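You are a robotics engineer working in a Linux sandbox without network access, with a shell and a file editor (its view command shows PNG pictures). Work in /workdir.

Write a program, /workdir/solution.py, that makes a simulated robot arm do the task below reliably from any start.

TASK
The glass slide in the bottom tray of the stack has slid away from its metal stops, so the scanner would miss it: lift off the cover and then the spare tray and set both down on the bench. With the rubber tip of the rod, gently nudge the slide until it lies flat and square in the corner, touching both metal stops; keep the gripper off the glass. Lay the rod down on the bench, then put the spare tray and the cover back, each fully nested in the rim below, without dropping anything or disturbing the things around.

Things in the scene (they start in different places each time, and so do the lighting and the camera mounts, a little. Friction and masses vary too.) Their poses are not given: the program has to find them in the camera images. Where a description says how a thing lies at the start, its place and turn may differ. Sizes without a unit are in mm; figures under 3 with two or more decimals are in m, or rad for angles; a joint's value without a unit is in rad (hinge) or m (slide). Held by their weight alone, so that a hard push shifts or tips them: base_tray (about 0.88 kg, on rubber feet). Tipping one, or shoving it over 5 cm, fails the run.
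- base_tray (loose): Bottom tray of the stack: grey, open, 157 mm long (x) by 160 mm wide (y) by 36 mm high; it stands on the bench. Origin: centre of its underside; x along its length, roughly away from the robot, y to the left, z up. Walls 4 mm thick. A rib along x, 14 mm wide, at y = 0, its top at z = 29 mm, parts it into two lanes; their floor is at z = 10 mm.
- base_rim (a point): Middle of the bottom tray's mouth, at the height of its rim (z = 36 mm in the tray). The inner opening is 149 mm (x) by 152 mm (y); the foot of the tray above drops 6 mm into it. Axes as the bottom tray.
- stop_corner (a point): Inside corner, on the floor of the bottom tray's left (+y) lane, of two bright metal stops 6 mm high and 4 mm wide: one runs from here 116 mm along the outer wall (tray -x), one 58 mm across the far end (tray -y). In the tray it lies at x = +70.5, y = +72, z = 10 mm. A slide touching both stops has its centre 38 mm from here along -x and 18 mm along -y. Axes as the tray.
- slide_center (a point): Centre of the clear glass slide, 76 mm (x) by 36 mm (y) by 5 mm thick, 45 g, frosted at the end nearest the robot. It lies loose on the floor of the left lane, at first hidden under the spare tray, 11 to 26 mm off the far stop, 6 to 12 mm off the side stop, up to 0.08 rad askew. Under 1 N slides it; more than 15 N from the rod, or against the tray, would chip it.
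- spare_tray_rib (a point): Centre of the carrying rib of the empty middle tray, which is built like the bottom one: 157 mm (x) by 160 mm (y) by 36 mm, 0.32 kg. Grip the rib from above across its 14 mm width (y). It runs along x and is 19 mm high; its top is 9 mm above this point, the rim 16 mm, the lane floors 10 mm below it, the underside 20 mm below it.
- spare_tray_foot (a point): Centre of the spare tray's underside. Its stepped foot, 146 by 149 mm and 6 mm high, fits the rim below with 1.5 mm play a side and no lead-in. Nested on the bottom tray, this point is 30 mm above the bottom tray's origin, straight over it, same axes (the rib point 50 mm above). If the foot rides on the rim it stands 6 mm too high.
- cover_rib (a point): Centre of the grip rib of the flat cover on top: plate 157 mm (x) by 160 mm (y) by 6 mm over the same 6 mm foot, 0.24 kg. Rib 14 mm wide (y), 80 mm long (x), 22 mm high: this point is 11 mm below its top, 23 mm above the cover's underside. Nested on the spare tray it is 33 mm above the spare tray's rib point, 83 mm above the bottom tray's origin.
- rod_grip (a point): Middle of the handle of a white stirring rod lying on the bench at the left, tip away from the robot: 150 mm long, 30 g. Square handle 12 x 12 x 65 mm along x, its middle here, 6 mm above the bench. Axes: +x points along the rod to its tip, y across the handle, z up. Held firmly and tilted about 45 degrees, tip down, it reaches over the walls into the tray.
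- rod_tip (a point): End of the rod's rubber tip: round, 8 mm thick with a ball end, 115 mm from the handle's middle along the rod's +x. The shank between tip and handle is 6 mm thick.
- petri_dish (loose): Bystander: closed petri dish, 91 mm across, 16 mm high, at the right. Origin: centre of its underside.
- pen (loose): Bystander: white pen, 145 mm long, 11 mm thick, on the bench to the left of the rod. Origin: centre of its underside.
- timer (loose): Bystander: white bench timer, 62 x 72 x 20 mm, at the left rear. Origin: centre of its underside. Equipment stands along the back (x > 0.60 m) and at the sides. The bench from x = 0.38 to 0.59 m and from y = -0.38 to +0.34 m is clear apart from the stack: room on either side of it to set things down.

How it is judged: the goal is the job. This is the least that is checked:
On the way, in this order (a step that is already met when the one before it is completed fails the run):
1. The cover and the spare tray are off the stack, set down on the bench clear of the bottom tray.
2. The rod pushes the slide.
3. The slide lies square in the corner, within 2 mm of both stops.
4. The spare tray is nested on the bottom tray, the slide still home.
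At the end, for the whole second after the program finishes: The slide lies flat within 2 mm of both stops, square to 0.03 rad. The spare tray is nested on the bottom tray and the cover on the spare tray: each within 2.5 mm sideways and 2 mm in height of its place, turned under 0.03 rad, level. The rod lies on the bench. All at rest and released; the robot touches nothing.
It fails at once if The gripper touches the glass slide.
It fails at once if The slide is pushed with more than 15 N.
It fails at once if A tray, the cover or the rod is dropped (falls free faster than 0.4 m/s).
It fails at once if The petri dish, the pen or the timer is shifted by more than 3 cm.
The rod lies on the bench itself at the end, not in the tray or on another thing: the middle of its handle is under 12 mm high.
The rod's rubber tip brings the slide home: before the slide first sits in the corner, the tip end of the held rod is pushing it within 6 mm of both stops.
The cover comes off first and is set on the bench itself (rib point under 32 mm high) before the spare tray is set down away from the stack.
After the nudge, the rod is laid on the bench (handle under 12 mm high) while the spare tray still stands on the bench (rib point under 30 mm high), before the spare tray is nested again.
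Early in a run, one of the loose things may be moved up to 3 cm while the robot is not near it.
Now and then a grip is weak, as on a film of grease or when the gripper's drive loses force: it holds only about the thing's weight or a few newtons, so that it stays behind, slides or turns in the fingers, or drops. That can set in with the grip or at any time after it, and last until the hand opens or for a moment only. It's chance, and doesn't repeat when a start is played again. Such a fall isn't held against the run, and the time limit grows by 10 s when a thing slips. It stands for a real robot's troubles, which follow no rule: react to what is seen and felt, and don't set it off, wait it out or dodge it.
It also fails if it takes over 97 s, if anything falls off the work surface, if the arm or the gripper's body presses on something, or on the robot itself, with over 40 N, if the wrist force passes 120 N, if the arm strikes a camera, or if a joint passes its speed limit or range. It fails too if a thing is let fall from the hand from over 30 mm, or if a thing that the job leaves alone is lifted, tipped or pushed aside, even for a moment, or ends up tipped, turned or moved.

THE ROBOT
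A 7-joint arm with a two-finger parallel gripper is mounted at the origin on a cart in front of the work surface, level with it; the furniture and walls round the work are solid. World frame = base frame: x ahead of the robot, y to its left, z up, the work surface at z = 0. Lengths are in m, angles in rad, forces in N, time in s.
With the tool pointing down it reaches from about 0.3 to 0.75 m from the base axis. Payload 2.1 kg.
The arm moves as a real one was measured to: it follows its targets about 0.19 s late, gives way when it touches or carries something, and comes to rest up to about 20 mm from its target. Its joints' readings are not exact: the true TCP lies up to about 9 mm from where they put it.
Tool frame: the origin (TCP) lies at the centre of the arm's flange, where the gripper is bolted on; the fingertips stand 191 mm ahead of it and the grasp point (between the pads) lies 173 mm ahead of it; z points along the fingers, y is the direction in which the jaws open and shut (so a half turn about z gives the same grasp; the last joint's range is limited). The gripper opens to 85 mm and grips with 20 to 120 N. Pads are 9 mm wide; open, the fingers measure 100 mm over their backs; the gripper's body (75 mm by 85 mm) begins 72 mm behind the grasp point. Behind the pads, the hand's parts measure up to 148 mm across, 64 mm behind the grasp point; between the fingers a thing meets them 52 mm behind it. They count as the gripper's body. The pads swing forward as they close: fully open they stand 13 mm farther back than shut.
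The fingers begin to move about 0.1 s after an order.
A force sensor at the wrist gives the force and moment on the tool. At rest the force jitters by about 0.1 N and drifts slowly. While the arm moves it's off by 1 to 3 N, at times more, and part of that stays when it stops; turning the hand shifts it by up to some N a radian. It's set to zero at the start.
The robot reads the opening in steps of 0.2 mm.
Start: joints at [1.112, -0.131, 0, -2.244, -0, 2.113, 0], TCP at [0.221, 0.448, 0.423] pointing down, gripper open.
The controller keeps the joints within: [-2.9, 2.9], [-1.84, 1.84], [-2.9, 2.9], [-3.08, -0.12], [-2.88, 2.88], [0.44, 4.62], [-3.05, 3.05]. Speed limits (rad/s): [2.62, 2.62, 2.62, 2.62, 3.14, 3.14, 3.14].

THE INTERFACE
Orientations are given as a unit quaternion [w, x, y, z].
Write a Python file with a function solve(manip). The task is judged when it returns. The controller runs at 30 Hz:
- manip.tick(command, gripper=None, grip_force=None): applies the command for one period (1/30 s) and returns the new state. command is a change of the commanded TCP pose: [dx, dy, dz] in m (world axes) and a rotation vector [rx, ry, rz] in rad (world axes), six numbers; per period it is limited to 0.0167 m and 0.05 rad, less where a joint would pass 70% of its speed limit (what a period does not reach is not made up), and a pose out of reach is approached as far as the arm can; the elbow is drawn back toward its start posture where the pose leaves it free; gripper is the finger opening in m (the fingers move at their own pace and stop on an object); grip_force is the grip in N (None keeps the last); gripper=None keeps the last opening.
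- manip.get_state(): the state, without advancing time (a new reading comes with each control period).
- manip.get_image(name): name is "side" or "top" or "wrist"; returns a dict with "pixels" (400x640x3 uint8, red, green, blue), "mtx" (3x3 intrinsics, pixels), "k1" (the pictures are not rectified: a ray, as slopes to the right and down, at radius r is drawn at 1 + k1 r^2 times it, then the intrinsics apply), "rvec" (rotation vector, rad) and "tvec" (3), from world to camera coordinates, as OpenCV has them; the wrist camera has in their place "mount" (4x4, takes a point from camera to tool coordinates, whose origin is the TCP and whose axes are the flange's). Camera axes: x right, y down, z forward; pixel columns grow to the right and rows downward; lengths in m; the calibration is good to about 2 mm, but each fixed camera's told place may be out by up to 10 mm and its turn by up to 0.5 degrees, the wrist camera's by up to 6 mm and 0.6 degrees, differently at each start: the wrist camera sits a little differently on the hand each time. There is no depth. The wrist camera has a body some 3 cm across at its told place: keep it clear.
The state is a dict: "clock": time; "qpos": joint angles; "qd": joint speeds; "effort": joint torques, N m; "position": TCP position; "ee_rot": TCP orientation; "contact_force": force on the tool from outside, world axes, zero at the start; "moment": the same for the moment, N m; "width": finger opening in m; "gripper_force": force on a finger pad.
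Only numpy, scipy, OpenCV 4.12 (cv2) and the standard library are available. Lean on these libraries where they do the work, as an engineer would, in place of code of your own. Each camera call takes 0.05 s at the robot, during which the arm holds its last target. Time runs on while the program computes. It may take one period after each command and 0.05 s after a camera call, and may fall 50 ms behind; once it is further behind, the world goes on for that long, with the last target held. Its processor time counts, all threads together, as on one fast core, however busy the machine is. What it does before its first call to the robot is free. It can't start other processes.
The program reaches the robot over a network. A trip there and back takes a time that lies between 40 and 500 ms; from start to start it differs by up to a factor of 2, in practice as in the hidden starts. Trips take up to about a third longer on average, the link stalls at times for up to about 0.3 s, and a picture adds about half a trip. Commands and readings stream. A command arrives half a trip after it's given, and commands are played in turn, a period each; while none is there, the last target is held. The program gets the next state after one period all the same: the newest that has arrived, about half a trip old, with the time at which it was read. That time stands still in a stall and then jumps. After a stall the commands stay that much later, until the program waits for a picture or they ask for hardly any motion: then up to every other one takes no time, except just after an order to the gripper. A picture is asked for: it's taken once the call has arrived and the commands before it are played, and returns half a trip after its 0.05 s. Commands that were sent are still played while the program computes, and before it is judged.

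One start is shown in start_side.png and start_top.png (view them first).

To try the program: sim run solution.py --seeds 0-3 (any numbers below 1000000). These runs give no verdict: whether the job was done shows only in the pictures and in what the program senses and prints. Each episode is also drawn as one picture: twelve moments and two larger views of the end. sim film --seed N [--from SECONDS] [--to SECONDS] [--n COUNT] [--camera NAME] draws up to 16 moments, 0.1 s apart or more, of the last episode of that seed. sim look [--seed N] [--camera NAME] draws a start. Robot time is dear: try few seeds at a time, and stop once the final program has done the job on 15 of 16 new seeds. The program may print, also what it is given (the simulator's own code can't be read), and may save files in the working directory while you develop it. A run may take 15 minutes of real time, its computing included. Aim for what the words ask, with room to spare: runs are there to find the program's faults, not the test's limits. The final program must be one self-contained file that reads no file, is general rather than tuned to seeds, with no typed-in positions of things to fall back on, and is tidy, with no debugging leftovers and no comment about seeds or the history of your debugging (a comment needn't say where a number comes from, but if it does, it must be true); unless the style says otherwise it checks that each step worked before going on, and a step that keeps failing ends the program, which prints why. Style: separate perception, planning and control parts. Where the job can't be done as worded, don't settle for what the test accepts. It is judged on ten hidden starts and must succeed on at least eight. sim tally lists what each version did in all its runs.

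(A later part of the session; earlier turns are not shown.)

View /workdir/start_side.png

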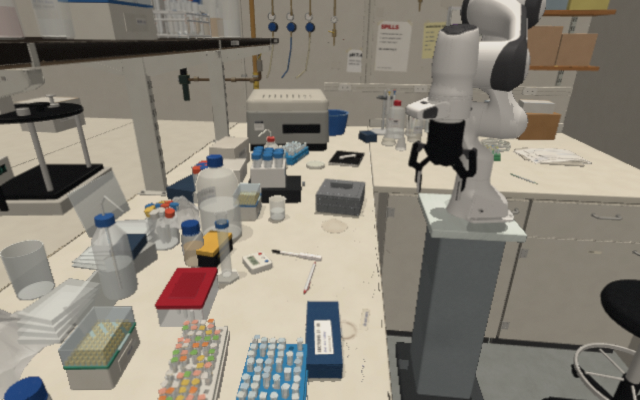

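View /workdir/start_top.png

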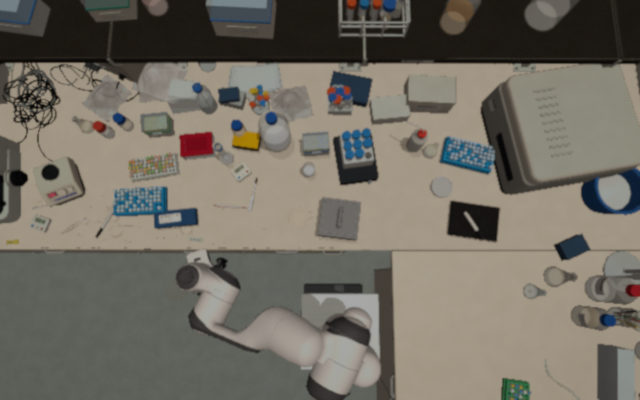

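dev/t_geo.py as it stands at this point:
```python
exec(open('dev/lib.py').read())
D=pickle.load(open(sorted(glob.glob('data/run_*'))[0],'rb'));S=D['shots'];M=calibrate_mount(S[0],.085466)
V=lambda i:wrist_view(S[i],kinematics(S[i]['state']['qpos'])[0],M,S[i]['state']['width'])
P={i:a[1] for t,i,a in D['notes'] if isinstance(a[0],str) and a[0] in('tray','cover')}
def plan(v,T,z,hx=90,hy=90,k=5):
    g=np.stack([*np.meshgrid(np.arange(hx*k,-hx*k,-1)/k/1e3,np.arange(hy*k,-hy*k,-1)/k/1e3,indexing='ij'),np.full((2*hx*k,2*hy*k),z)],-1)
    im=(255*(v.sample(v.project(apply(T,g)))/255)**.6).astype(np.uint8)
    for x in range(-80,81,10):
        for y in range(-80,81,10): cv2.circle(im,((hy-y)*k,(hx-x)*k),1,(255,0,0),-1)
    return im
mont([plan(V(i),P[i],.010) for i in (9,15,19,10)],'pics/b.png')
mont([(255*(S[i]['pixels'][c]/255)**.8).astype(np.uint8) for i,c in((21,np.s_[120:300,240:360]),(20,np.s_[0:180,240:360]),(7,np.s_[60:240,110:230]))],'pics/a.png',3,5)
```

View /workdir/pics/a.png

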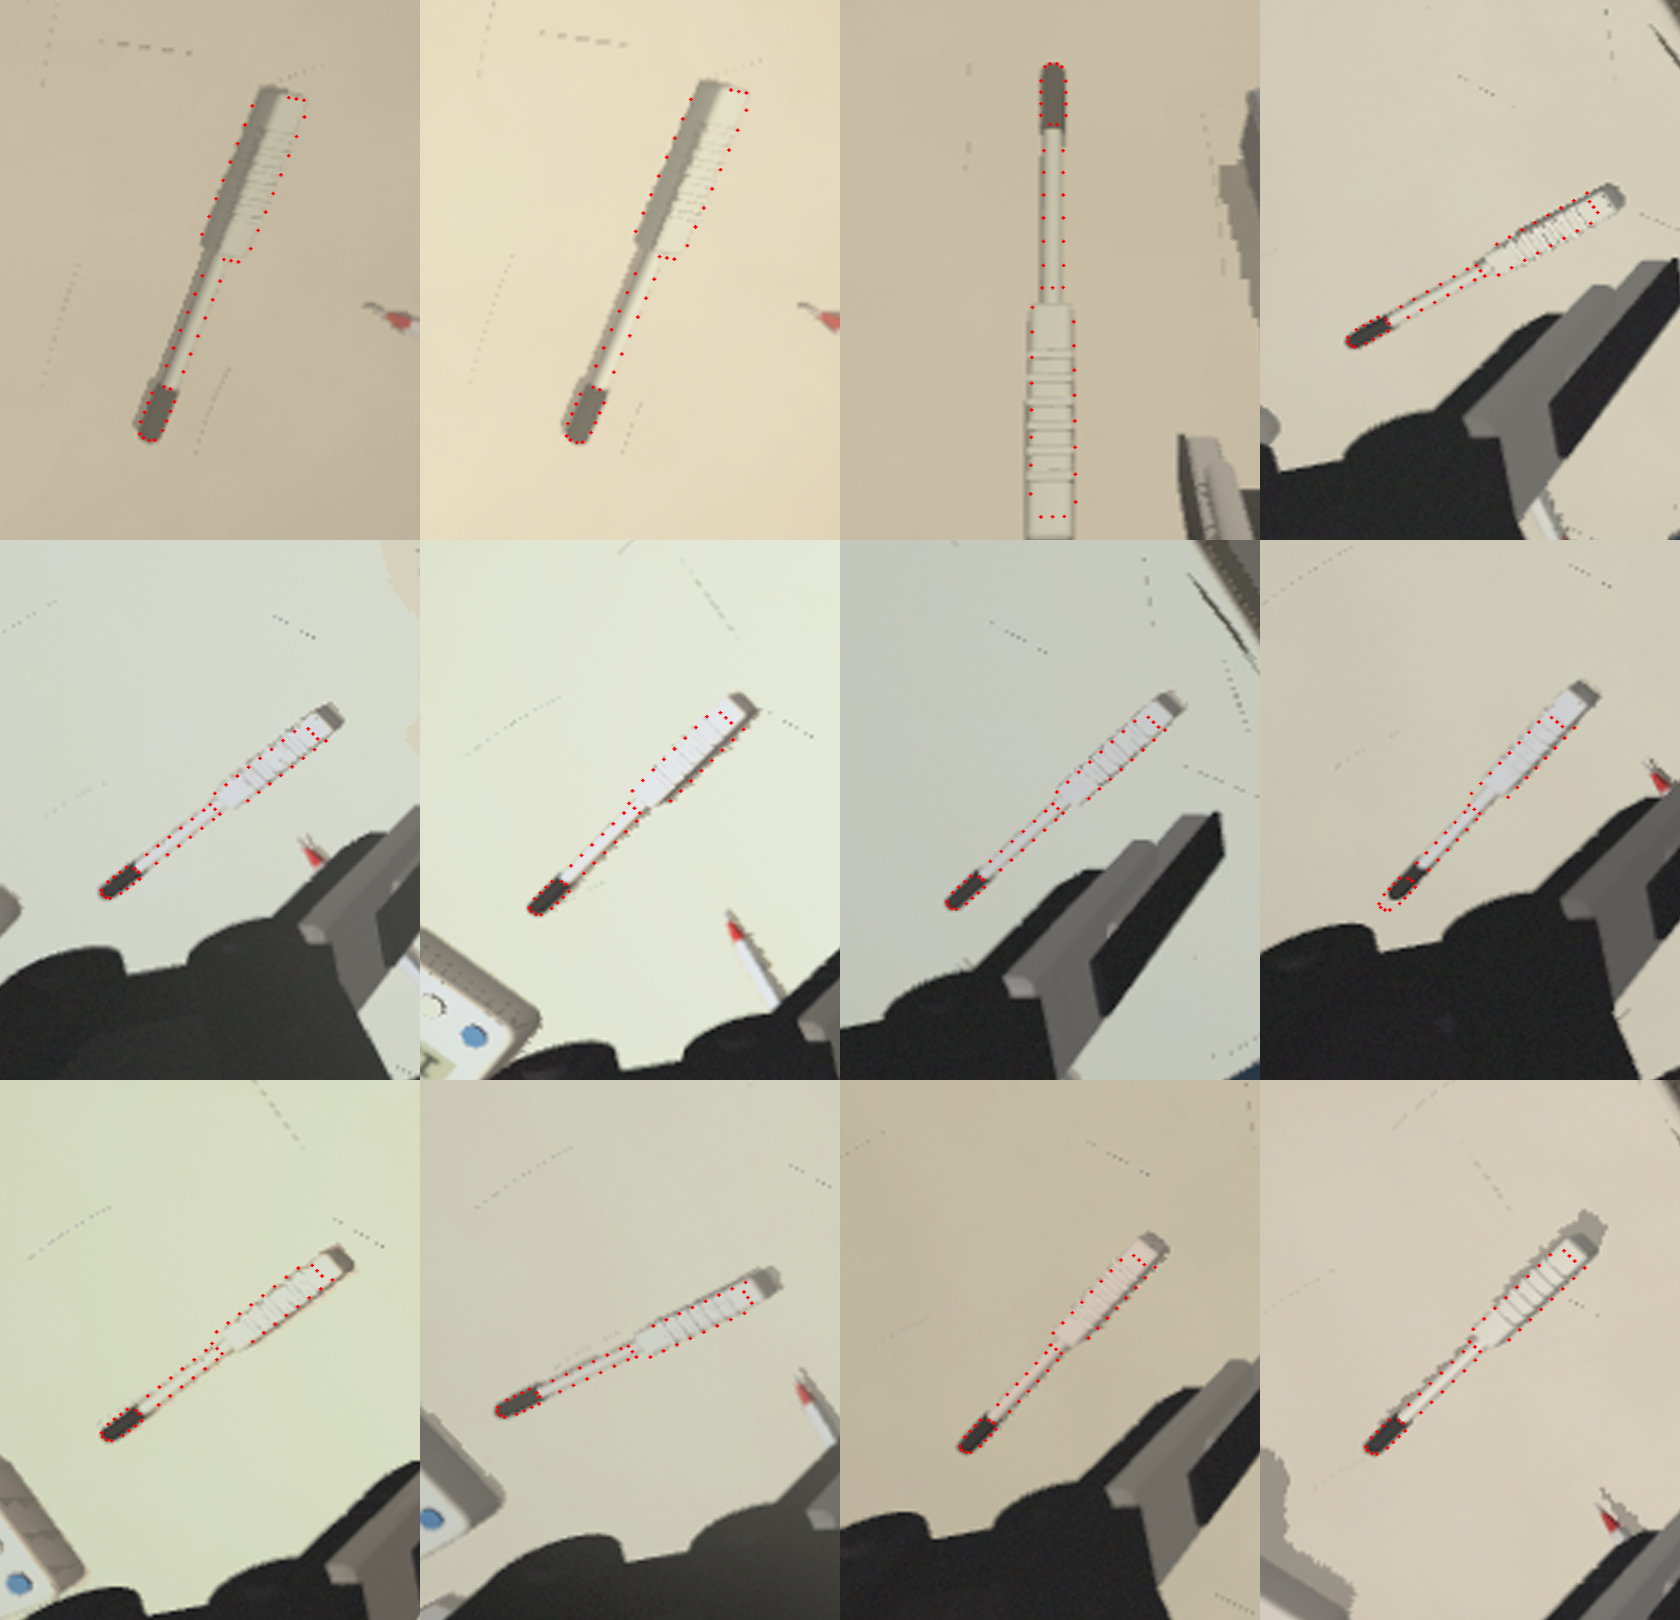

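```bash
cd /workdir; cat > dev/t_rod2.py <<'E'
exec(open('dev/lib.py').read())
D,V=load(sorted(glob.glob('data/run_*'))[0]);tr=make_tray('t');out=[]
for i in (20,21,15):
    v=V(i);f=tr.fit(v,pose(.4874,.2126,.005,.187),[.01,.01,.003,.01,.01,.02]);print(coords(f.pose)*1e3,f.support)
    r=find_rod(V(21),.009,[]).pose;l=coords(inv(f.pose)@r);T=f.pose@pose(l[0],l[1],0,l[3])
    for z in (.006,.012):
        k=8;g=np.stack([*np.meshgrid(np.arange(-60*k,140*k)/k/1e3,np.arange(-20*k,20*k)/k/1e3),np.full((40*k,200*k),z)],-1)
        im=(255*(v.sample(v.project(apply(T,g)))/255)).astype(np.uint8)
        for x in range(-60,140,5): cv2.line(im,((x+60)*k,0),((x+60)*k,60 if x%10==0 else 30),(255,0,0));x%20==0 and cv2.putText(im,str(x),((x+60)*k,80),0,.6,(255,0,0))
        out.append(im)
mont(out[:4],'pics/a.png',1)
E
python3 dev/t_rod2.py
```

View /workdir/pics/a.png

```text
[491.21 215.63   7.22 181.85 -11.46   5.35] 0.8649399751571627
[488.11 216.49   6.77 184.08  -7.83  -5.95] 0.8729562022190706
[483.61 207.72   2.63 185.14 -10.95 -12.75] 0.8425179978350706
```

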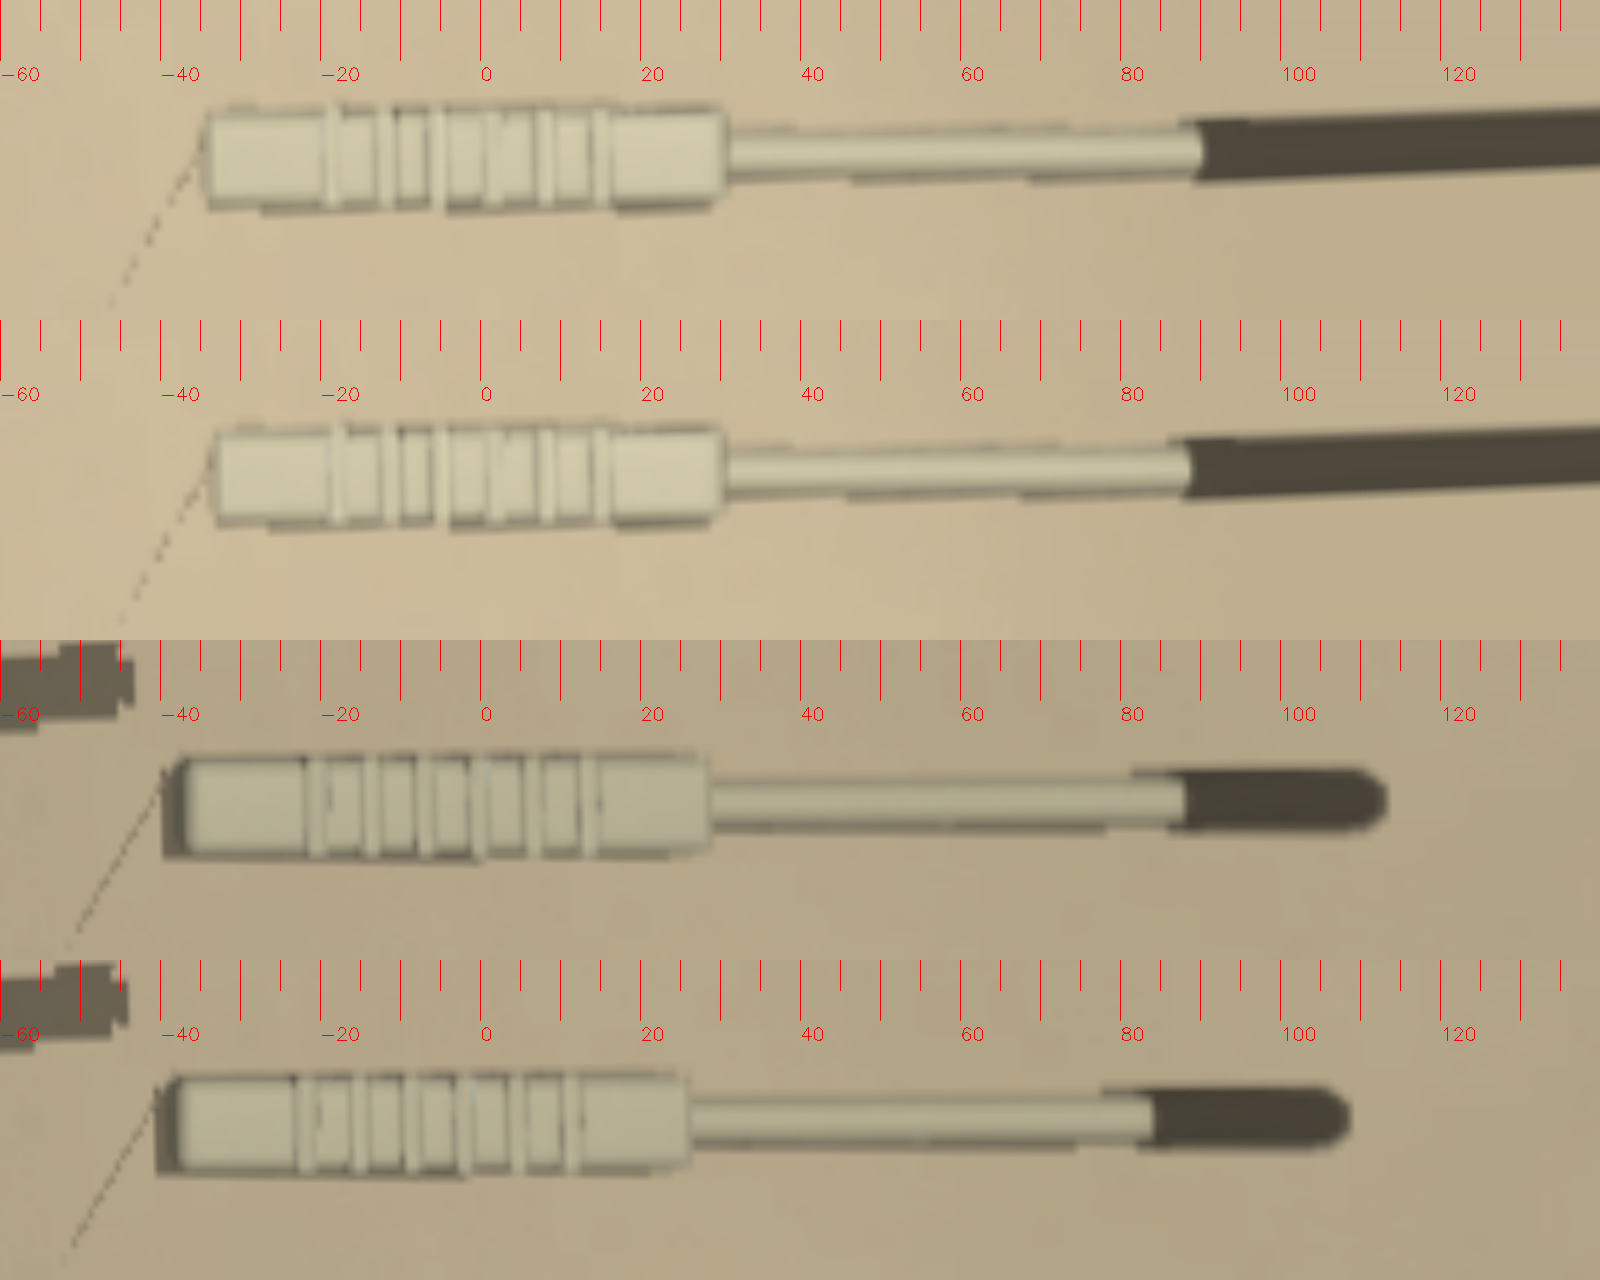

